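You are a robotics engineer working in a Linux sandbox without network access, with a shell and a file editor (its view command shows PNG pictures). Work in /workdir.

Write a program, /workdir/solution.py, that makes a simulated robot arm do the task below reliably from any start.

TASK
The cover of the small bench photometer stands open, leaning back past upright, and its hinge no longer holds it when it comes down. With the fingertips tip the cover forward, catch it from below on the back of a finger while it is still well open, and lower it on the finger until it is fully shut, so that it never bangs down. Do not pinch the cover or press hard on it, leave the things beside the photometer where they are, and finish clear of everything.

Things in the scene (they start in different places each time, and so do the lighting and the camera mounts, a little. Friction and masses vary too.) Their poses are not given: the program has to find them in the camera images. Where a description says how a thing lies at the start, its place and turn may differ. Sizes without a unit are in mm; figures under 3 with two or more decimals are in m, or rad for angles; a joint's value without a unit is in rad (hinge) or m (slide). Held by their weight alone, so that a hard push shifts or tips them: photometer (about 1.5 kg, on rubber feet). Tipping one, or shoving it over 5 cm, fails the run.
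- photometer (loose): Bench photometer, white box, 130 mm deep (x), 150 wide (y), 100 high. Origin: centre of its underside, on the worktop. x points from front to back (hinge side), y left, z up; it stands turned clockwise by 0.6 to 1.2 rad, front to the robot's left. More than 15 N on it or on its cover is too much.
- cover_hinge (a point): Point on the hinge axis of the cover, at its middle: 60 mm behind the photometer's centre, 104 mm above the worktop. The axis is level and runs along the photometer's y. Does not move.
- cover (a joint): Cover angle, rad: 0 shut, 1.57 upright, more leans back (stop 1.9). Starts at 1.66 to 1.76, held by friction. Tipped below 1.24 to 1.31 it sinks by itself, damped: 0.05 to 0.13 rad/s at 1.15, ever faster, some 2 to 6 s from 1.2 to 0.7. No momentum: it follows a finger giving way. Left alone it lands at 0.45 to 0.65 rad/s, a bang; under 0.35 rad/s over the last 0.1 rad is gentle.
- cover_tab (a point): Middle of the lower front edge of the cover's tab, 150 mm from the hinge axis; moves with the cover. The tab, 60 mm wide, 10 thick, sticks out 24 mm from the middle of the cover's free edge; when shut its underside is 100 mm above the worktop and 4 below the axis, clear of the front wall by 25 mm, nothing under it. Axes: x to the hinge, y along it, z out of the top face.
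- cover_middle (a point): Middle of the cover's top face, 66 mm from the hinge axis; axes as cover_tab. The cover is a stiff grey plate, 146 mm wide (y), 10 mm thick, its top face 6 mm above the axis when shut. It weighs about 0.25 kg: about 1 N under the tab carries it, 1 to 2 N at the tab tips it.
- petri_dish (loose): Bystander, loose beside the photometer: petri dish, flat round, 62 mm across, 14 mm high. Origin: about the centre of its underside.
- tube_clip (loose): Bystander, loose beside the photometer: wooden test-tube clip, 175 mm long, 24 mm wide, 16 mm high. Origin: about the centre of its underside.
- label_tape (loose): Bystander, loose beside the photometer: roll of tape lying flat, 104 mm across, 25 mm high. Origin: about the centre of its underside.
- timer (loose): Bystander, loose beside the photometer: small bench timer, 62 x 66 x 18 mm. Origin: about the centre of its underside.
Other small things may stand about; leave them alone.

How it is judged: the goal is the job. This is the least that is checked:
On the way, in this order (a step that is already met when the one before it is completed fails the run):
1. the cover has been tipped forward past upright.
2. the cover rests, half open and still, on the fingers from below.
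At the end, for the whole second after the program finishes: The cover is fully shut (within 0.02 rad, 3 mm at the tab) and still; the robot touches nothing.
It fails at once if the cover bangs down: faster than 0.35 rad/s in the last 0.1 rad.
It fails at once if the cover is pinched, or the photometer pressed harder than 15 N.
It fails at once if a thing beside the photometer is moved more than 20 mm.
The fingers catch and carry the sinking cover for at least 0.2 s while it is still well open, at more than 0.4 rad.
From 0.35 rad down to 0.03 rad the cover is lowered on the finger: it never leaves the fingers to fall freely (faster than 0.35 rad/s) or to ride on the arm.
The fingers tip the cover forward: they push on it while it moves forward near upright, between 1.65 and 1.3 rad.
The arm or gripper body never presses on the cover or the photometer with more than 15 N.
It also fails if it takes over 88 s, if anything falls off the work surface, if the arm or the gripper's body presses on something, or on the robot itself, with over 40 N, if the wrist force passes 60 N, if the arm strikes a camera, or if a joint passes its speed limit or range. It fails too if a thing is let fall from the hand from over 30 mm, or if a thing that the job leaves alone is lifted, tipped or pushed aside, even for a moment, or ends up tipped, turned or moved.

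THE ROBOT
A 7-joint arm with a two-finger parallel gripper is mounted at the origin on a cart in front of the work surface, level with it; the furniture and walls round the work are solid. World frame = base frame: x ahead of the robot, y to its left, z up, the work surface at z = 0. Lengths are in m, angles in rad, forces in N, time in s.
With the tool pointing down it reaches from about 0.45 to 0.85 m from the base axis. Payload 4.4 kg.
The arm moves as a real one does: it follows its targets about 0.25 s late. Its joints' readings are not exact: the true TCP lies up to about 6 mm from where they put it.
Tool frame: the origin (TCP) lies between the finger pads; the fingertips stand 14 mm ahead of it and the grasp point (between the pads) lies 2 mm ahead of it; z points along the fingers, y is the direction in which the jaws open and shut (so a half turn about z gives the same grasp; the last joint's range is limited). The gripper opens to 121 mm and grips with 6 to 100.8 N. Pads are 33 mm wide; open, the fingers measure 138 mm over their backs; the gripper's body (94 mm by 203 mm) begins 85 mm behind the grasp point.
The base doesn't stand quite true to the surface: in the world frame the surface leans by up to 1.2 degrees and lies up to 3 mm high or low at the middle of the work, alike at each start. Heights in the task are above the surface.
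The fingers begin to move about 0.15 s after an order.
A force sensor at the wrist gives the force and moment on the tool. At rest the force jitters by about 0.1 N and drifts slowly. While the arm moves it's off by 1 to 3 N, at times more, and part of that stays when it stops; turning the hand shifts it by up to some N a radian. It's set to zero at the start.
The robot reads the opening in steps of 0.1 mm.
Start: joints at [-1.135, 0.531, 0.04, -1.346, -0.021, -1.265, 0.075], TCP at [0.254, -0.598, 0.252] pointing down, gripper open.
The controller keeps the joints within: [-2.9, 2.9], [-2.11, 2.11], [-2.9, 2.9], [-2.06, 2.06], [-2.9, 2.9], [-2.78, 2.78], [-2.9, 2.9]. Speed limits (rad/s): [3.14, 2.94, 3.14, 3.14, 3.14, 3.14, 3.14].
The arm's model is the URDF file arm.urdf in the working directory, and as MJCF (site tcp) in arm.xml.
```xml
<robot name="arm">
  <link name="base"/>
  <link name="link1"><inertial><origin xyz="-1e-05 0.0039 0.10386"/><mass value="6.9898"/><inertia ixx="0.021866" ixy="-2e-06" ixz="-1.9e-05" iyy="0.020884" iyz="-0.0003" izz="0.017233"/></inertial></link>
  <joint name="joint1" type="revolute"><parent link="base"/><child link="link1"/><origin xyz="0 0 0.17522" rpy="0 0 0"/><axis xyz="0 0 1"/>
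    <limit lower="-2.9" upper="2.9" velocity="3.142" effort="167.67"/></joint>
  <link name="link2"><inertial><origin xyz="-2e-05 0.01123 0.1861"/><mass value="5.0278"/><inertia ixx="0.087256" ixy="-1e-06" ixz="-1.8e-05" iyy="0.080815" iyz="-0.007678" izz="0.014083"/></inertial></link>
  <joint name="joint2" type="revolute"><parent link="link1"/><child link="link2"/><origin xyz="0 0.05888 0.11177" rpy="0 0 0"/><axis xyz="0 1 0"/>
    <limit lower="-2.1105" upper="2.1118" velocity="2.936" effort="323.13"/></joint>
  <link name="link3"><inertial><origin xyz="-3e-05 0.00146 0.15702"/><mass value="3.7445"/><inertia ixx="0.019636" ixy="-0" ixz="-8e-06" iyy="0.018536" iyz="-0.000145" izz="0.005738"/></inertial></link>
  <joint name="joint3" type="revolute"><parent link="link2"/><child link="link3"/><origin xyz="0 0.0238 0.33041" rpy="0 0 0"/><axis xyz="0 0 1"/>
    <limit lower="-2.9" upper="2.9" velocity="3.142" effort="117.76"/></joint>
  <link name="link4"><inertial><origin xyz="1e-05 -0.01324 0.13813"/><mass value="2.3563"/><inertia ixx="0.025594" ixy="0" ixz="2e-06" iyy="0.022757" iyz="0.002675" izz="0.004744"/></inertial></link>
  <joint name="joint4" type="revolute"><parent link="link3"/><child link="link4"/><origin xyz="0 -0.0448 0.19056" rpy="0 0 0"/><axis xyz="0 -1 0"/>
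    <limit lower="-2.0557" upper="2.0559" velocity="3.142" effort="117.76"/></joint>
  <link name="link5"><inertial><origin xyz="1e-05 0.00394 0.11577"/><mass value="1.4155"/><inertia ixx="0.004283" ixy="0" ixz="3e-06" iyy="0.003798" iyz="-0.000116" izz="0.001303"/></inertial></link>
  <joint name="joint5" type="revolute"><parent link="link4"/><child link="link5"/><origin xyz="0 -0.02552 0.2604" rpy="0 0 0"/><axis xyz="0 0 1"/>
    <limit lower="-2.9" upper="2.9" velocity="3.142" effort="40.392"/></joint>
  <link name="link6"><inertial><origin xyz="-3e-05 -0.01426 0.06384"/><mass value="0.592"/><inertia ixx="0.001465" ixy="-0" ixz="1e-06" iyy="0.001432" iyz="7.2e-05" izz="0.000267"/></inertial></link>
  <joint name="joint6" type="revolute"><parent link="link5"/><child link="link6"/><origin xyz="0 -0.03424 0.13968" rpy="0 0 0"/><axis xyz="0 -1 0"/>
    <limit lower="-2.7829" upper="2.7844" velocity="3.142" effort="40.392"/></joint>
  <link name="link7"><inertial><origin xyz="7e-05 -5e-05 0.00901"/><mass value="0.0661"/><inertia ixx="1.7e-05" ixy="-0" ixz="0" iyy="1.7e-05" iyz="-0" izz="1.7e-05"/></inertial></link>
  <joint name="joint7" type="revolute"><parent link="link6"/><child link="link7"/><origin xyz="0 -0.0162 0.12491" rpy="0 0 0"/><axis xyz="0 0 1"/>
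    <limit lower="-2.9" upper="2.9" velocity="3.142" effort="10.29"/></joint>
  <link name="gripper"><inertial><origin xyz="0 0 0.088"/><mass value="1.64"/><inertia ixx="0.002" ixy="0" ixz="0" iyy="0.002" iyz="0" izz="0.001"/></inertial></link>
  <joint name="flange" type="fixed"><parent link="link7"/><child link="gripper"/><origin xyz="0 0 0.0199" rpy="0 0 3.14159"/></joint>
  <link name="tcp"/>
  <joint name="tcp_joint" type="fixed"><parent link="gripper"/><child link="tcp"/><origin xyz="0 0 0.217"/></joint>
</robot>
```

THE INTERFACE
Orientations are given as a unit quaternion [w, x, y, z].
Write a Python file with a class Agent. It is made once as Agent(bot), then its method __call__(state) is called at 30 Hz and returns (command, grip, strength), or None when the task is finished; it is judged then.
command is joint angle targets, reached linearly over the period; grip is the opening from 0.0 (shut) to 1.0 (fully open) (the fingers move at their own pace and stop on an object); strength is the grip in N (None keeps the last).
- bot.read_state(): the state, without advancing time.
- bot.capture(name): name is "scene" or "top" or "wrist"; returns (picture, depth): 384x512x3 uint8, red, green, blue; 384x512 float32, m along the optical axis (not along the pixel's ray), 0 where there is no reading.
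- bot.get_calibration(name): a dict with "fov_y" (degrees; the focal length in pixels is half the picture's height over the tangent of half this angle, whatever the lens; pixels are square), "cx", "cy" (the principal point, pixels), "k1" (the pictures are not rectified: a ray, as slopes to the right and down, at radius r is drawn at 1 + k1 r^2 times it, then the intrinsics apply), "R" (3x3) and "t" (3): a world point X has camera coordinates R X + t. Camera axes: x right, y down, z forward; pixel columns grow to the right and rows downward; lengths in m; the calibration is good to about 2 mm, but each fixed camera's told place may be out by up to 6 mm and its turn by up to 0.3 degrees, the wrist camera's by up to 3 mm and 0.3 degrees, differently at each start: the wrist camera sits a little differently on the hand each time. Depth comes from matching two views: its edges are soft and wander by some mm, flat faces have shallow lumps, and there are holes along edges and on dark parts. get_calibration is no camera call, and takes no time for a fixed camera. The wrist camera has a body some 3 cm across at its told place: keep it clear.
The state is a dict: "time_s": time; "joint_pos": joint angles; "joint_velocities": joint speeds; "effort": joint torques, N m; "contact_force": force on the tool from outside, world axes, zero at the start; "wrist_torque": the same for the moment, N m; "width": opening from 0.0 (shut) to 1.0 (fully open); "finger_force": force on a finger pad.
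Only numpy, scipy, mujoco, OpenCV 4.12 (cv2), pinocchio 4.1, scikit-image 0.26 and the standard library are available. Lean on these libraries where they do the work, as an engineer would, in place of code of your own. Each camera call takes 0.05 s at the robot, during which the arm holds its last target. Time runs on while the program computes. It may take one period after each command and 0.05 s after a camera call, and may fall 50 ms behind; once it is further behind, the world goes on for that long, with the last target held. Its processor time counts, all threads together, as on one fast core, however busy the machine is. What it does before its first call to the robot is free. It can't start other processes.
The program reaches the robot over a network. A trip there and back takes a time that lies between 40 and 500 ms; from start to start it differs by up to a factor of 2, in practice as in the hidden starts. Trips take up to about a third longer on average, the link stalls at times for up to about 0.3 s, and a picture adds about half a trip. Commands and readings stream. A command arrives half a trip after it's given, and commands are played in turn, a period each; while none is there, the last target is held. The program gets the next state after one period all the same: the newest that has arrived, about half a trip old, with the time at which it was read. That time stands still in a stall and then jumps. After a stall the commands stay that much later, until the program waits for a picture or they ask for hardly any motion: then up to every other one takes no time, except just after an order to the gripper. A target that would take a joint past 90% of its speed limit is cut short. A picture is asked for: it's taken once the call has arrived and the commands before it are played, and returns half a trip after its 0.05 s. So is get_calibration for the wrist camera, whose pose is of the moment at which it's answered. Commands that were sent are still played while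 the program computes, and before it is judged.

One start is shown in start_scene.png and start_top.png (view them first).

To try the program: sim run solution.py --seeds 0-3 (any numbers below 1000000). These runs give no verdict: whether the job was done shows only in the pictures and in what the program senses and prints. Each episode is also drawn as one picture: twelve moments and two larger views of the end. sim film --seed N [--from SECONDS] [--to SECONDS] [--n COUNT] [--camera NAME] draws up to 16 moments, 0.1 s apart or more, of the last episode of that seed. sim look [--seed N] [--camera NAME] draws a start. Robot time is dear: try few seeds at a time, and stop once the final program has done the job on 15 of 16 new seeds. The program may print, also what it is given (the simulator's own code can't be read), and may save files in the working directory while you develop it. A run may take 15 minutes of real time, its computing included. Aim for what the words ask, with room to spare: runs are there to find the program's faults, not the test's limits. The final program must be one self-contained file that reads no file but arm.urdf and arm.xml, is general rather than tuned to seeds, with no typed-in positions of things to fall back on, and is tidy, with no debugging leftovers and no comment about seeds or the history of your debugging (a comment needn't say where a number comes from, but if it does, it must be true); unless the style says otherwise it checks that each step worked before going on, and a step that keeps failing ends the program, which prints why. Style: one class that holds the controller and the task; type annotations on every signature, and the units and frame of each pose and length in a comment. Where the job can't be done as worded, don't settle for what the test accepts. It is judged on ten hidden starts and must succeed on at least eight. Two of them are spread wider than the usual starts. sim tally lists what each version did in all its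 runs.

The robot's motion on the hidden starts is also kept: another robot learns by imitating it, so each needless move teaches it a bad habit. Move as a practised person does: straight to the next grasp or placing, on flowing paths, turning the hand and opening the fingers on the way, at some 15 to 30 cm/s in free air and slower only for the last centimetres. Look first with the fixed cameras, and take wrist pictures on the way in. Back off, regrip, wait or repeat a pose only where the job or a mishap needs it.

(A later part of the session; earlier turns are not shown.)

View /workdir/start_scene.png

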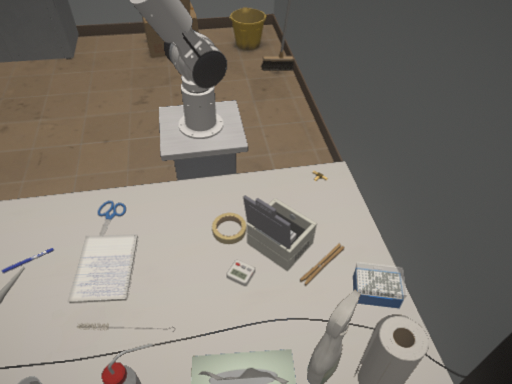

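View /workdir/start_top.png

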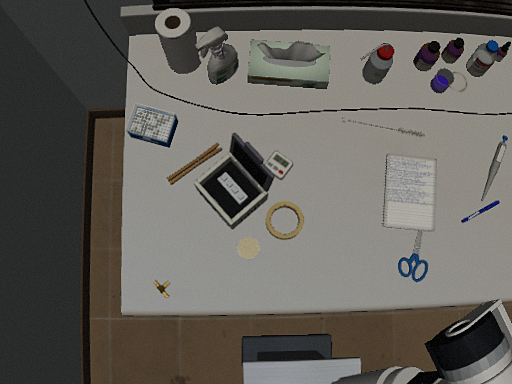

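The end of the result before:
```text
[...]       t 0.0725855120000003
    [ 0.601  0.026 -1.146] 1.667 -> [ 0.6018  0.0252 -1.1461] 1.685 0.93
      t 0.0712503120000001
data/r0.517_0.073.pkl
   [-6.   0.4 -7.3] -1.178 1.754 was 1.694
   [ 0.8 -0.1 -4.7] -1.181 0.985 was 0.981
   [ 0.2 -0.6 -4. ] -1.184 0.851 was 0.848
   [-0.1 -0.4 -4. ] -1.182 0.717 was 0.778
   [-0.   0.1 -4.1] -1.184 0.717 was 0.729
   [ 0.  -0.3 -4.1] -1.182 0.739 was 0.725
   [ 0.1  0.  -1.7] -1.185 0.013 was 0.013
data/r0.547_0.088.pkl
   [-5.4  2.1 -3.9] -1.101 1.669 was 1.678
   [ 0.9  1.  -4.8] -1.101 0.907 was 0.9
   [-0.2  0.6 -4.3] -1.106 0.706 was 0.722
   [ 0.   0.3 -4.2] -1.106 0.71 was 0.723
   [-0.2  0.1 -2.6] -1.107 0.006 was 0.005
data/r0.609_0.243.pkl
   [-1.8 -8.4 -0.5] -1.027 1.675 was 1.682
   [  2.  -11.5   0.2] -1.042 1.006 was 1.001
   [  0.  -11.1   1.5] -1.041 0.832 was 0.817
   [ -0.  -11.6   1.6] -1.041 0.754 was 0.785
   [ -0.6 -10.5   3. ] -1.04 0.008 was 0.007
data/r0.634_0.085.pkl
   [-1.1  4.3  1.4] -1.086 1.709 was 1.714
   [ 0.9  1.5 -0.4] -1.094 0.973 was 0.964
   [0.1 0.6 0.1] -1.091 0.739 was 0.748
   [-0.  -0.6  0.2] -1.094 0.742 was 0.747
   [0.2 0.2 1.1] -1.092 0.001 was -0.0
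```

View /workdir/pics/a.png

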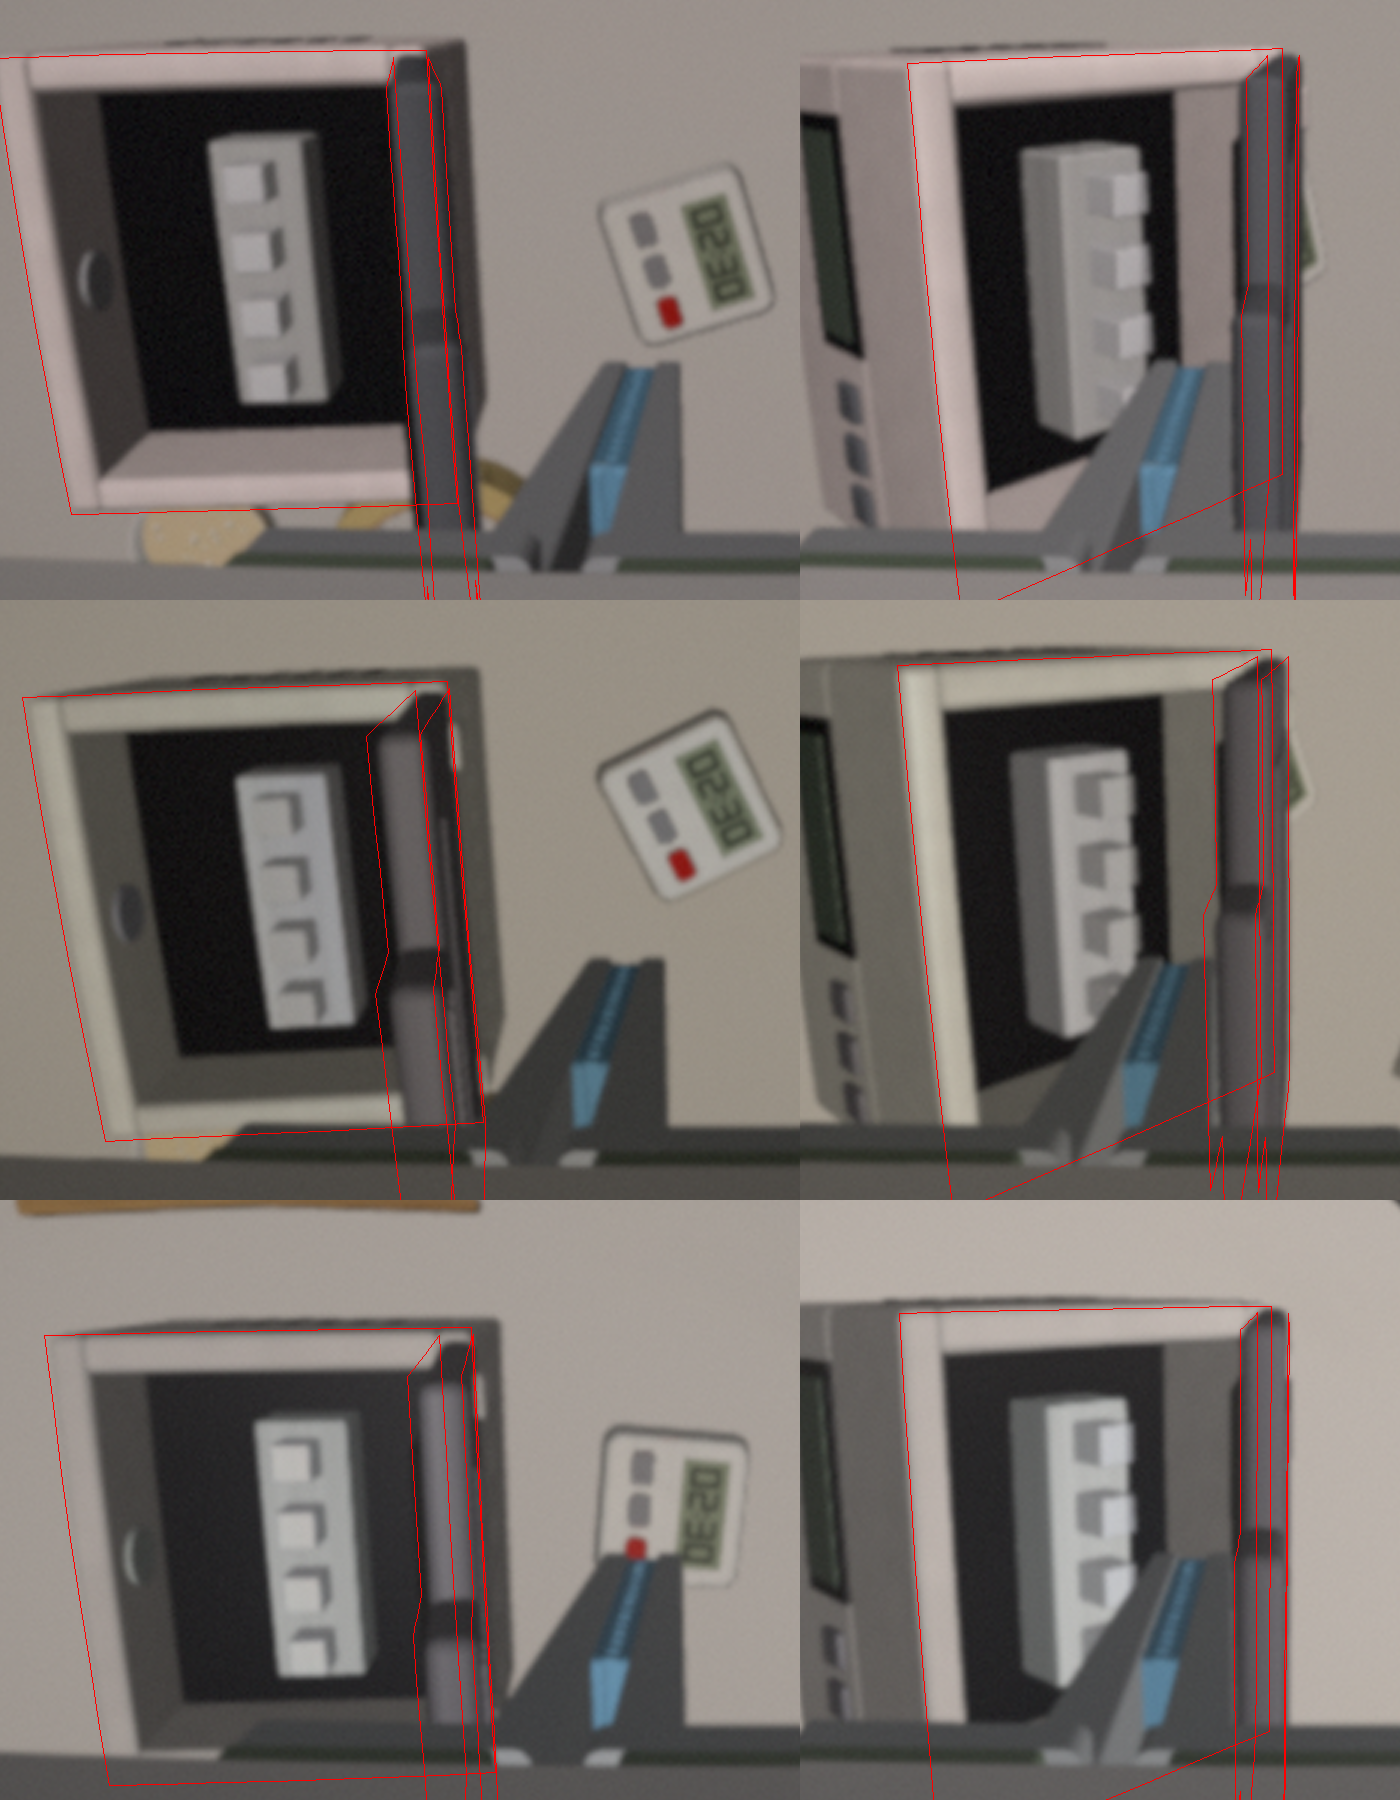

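```bash
cd /workdir; awk 'length>100{print FILENAME": "FNR}' solution.py; sed -n 95,215p solution.py; sim run solution.py --seeds 100-107
```

```text
solution.py: 164
solution.py: 166
        except StopIteration:
            return None
        except RuntimeError as failure:
            print(f"Stopped: {failure}")
            return None

    # ------------------------------------------------------------------ task

    def _task(self) -> Iterator[Array]:
        """The whole job; every step is checked in a picture before the next begins."""
        self._find_photometer()
        self._choose_swing()
        yield from self._approach()
        self._look()
        for attempt in range(TRIES):
            if attempt:
                yield from self._return_behind_cover()
            yield from self._tip_and_get_under(RELEASE_ANGLE - 0.05 * attempt)
            if (yield from self._await_cover()):
                break
        else:
            raise RuntimeError(f"the cover does not sink; it stays at {self.angle:.2f} rad")
        yield from self._lower_and_withdraw()
        self._look()
        if self.angle > 0.03:
            raise RuntimeError(f"the cover is not shut; it stands at {self.angle:.2f} rad")
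        print(f"The cover is shut (seen at {self.angle:.3f} rad).")

    def _choose_swing(self) -> None:
        """Take the least swing that keeps the joints in range; the elbow cannot fold far."""
        low, high = self.model.jnt_range.T
        for swing in np.arange(0.0, 1.15, 0.05):
            self.swing = swing
            self.pitch = CARRY_PITCH + 0.4 * max(0.0, swing - 0.5)  # keeps the hand's body high
            end = self._carry_pose(END_ANGLE)
            withdrawn = (end[0] - end[1].apply([0, 0, WITHDRAWAL]), end[1])
            joints, margin = self.target, np.inf
            for pose in (self._push_start(), self._carry_pose(CATCH_ANGLE),
                         self._carry_pose(CATCH_ANGLE / 2), end, withdrawn):
                joints = self._solve(joints, pose)
                margin = min(margin, (joints - low).min(), (high - joints).min())
            if margin > JOINT_MARGIN:
                return
        raise RuntimeError("the front of the photometer is out of the arm's reach")

    def _approach(self) -> Iterator[Array]:
        """Sweep in one curve to just behind the tab, arriving from behind and above."""
        start, start_turn = self._forward(self.target)
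        goal, goal_turn = self._push_start()
        bend = goal + self._box_pose(self.place)[1].apply([0.08, -0.08, 0.08])  # m, world frame
        u = np.linspace(0, 1, 200)[:, None]
        curve = (1 - u) ** 2 * start + 2 * u * (1 - u) * bend + u ** 2 * goal
        along = np.r_[0, np.cumsum(np.linalg.norm(np.diff(curve, axis=0), axis=1))]
        share = self._pace(along[-1] / TRAVEL_SPEED, 0.8)
        turn = (goal_turn * start_turn.inv()).as_rotvec()
        yield from self._follow((CubicSpline(along, curve)(share * along[-1]),
                                 Rotation.from_rotvec(np.outer(share, turn)) * start_turn))
        yield from self._settle()

    def _tip_and_get_under(self, release: float) -> Iterator[Array]:
        """Draw the tab forward to `release` (rad), hop over its end and wait beneath it."""
        first = self._behind(self.angle) + STAND_OFF
        last = self._behind(release)
        catch = self._beneath(CATCH_ANGLE)
        lift = 0.2 + (first - last - 0.06) / PUSH_RATE      # s, when the finger starts to rise
        yield from self._follow_keys([
            (0.0, first, TOUCH_RADIUS, PUSH_PITCH),
            (0.4, first - 0.2 * PUSH_RATE, TOUCH_RADIUS, PUSH_PITCH - 0.03),
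            (lift, last + 0.06, TOUCH_RADIUS, RELEASE_PITCH),
            (lift + 0.25, last - 0.03, CLEAR_RADIUS - 0.010, 0.8 * RELEASE_PITCH + 0.2 * self.pitch),
            (lift + 0.50, last - 0.22, CLEAR_RADIUS, 0.5 * RELEASE_PITCH + 0.5 * self.pitch),
            (lift + 0.80, catch + 0.10, CLEAR_RADIUS - 0.012, 0.2 * RELEASE_PITCH + 0.8 * self.pitch),
            (lift + 1.25, catch, TOUCH_RADIUS, self.pitch),
        ])
        yield from self._settle()

    def _await_cover(self) -> Generator[Array, None, bool]:
        """Watch until the cover is still: True if on the finger, False if it stuck above it."""
        self._look()
        for _ in range(20):
            before, seen = self.angle, self.bot.read_state()["time_s"]
            yield self.target
            while self.state["time_s"] < seen + 0.3:
                yield self.target
            self._look()
            if self.angle < CATCH_ANGLE - 0.25:
                raise RuntimeError("the cover slipped past the finger")
            sunk = abs(before - self.angle)     # rad; a free cover near the finger sinks over 0.1
            if self.angle < CATCH_ANGLE + 0.12 and sunk < 0.035:
                print(f"The cover rests on the finger at {self.angle:.2f} rad.")
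                return True
            if self.angle > RELEASE_ANGLE + 0.04 and sunk < 0.01:
                return False
        raise RuntimeError(f"the cover did not settle on the finger; it is at {self.angle:.2f} rad")

    def _return_behind_cover(self) -> Iterator[Array]:
        """Go back over the end of the tab for another push."""
        catch = self._beneath(CATCH_ANGLE)
        behind = self._behind(self.angle) + STAND_OFF
        yield from self._follow_keys([
            (0.0, catch, TOUCH_RADIUS, self.pitch),
            (0.5, catch + 0.10, CLEAR_RADIUS, self.pitch + 0.10),
            (1.4, behind - 0.05, CLEAR_RADIUS, PUSH_PITCH - 0.10),
            (1.9, behind, TOUCH_RADIUS, PUSH_PITCH),
        ])

    def _lower_and_withdraw(self) -> Iterator[Array]:
        """Carry the tab down its arc, slower than it would sink, then draw the fingers out."""
        angles = [CATCH_ANGLE]
        while angles[-1] > END_ANGLE:
            rate = np.interp(angles[-1], (0.1, CATCH_ANGLE), LOWER_RATES[::-1])
            angles.append(angles[-1] - rate * min(1.0, len(angles) * PERIOD / 0.3) * PERIOD)
        out = self._pace(0.45, 0.35)
        slowing = np.clip(1 - np.arange(len(out)) * PERIOD / 0.3, 0, 1)
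        run_on = angles[-1] - np.cumsum(slowing) * LOWER_RATES[1] * PERIOD
        places, turns = self._carry_pose(np.r_[angles, run_on])
        places[len(angles):] -= np.outer(out, turns[-1].apply([0, 0, WITHDRAWAL]))
        yield from self._follow((places, turns))
        yield from self._settle()

    # ------------------------------------------------------------ hand poses
seed 100: ran (19.63 s)
  peaks (forces smoothed over 0.04 s; joint_speed as a share of its limit): {'wrist_N': 1.51, 'joint_speed': 0.19}
  printed:
    The cover rests on the finger at 0.72 rad.
    The cover is shut (seen at 0.007 rad).
seed 101: ran (20.29 s)
  peaks (forces smoothed over 0.04 s; joint_speed as a share of its limit): {'wrist_N': 1.52, 'joint_speed': 0.26}
  printed:
    The cover rests on the finger at 0.73 rad.
    The cover is shut (seen at 0.009 rad).
seed 102: ran (19.51 s)
  peaks (forces smoothed over 0.04 s; joint_speed as a share of its limit): {'wrist_N': 3.05, 'joint_speed': 0.25}
  printed:
    The cover rests on the finger at 0.72 rad.
    The cover is shut (seen at 0.004 rad).
seed 103: ran (19.35 s, 0.05 s of it while the program computed)
  peaks (forces smoothed over 0.04 s; joint_speed as a share of its limit): {'wrist_N': 1.24, 'joint_speed': 0.21}
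  printed:
    The cover rests on the finger at 0.77 rad.
    The cover is shut (seen at 0.010 rad).
seed 104: ran (20.34 s)
  peaks (forces smoothed over 0.04 s; joint_speed as a share of its limit): {'wrist_N': 1.25, 'joint_speed': 0.22}
  printed:
    The cover rests on the finger at 0.72 rad.
    The cover is shut (seen at 0.003 rad).
seed 105: ran (20.19 s)
  peaks (forces smoothed over 0.04 s; joint_speed as a share of its limit): {'wrist_N': 1.83, 'joint_speed': 0.26}
  printed:
    The cover rests on the finger at 0.73 rad.
    The cover is shut (seen at 0.013 rad).
seed 106: ran (20.12 s)
  peaks (forces smoothed over 0.04 s; joint_speed as a share of its limit): {'wrist_N': 1.89, 'joint_speed': 0.28}
  printed:
    The cover rests on the finger at 0.73 rad.
    The cover is shut (seen at 0.010 rad).
seed 107: ran (18.34 s)
  peaks (forces smoothed over 0.04 s; joint_speed as a share of its limit): {'wrist_N': 1.82, 'joint_speed': 0.25}
  printed:
    The cover rests on the finger at 0.74 rad.
    The cover is shut (seen at 0.011 rad).
seed 100 drawn, picture: /workdir/pics/film_25_100.png
seed 101 drawn, picture: /workdir/pics/film_25_101.png
seed 102 drawn, picture: /workdir/pics/film_25_102.png
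seed 103 drawn, picture: /workdir/pics/film_25_103.png
seed 104 drawn, picture: /workdir/pics/film_25_104.png
seed 105 drawn, picture: /workdir/pics/film_25_105.png
seed 106 drawn, picture: /workdir/pics/film_25_106.png
seed 107 drawn, picture: /workdir/pics/film_25_107.png
8 run
```

```bash
cd /workdir; sim run solution.py --seeds 108-115 | tee run2.txt | grep -v drawn
python - <<'E'
import subprocess,re,cv2,numpy as np
T=dict(zip(range(100,108),[19.63,20.29,19.51,19.35,20.34,20.19,20.12,18.34]))
T.update({int(a):float(b) for a,b in re.findall(r'seed (\d+): ran \(([\d.]+)',open('run2.txt').read())})
rows=[]
for s,t in T.items():
    o=subprocess.run(f'sim film --seed {s} --from {t-5.2:.2f} --to {t-2.4:.2f} --n 8 --camera wrist',shell=True,capture_output=True,text=True).stdout
    im=cv2.imread(o.split()[-1]);h,w=im.shape[0]//2,im.shape[1]//4
    r=np.hstack([cv2.resize(im[i//4*h:(i//4+1)*h,i%4*w:(i%4+1)*w][int(h*.22):int(h*.72),int(w*.3):int(w*.7)],(240,225),interpolation=cv2.INTER_CUBIC) for i in range(8)])
    cv2.putText(r,str(s),(3,20),0,.7,(0,0,255),2);rows.append(r)
cv2.imwrite('pics/f1.png',np.vstack(rows[:8]));cv2.imwrite('pics/f2.png',np.vstack(rows[8:]))
E
```

View /workdir/pics/f1.png

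View /workdir/pics/f2.png

```text
seed 108: ran (20.02 s)
  peaks (forces smoothed over 0.04 s; joint_speed as a share of its limit): {'wrist_N': 1.69, 'joint_speed': 0.21}
  printed:
    The cover rests on the finger at 0.72 rad.
    The cover is shut (seen at 0.003 rad).
seed 109: ran (19.86 s)
  peaks (forces smoothed over 0.04 s; joint_speed as a share of its limit): {'wrist_N': 1.45, 'joint_speed': 0.2}
  printed:
    The cover rests on the finger at 0.76 rad.
    The cover is shut (seen at 0.007 rad).
seed 110: ran (19.29 s)
  peaks (forces smoothed over 0.04 s; joint_speed as a share of its limit): {'wrist_N': 1.35, 'joint_speed': 0.26}
  printed:
    The cover rests on the finger at 0.75 rad.
    The cover is shut (seen at 0.010 rad).
seed 111: ran (20.61 s)
  peaks (forces smoothed over 0.04 s; joint_speed as a share of its limit): {'wrist_N': 1.64, 'joint_speed': 0.24}
  printed:
    The cover rests on the finger at 0.75 rad.
    The cover is shut (seen at 0.007 rad).
seed 112: ran (19.32 s)
  peaks (forces smoothed over 0.04 s; joint_speed as a share of its limit): {'wrist_N': 1.29, 'joint_speed': 0.22}
  printed:
    The cover rests on the finger at 0.73 rad.
    The cover is shut (seen at 0.008 rad).
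seed 113: ran (19.99 s)
  peaks (forces smoothed over 0.04 s; joint_speed as a share of its limit): {'wrist_N': 1.28, 'joint_speed': 0.26}
  printed:
    The cover rests on the finger at 0.73 rad.
    The cover is shut (seen at 0.004 rad).
seed 114: ran (19.02 s, 0.07 s of it while the program computed)
  peaks (forces smoothed over 0.04 s; joint_speed as a share of its limit): {'wrist_N': 1.84, 'joint_speed': 0.22}
  printed:
    The cover rests on the finger at 0.77 rad.
    The cover is shut (seen at 0.011 rad).
seed 115: ran (19.55 s)
  peaks (forces smoothed over 0.04 s; joint_speed as a share of its limit): {'wrist_N': 1.32, 'joint_speed': 0.26}
  printed:
    The cover rests on the finger at 0.73 rad.
    The cover is shut (seen at 0.013 rad).
8 run
```

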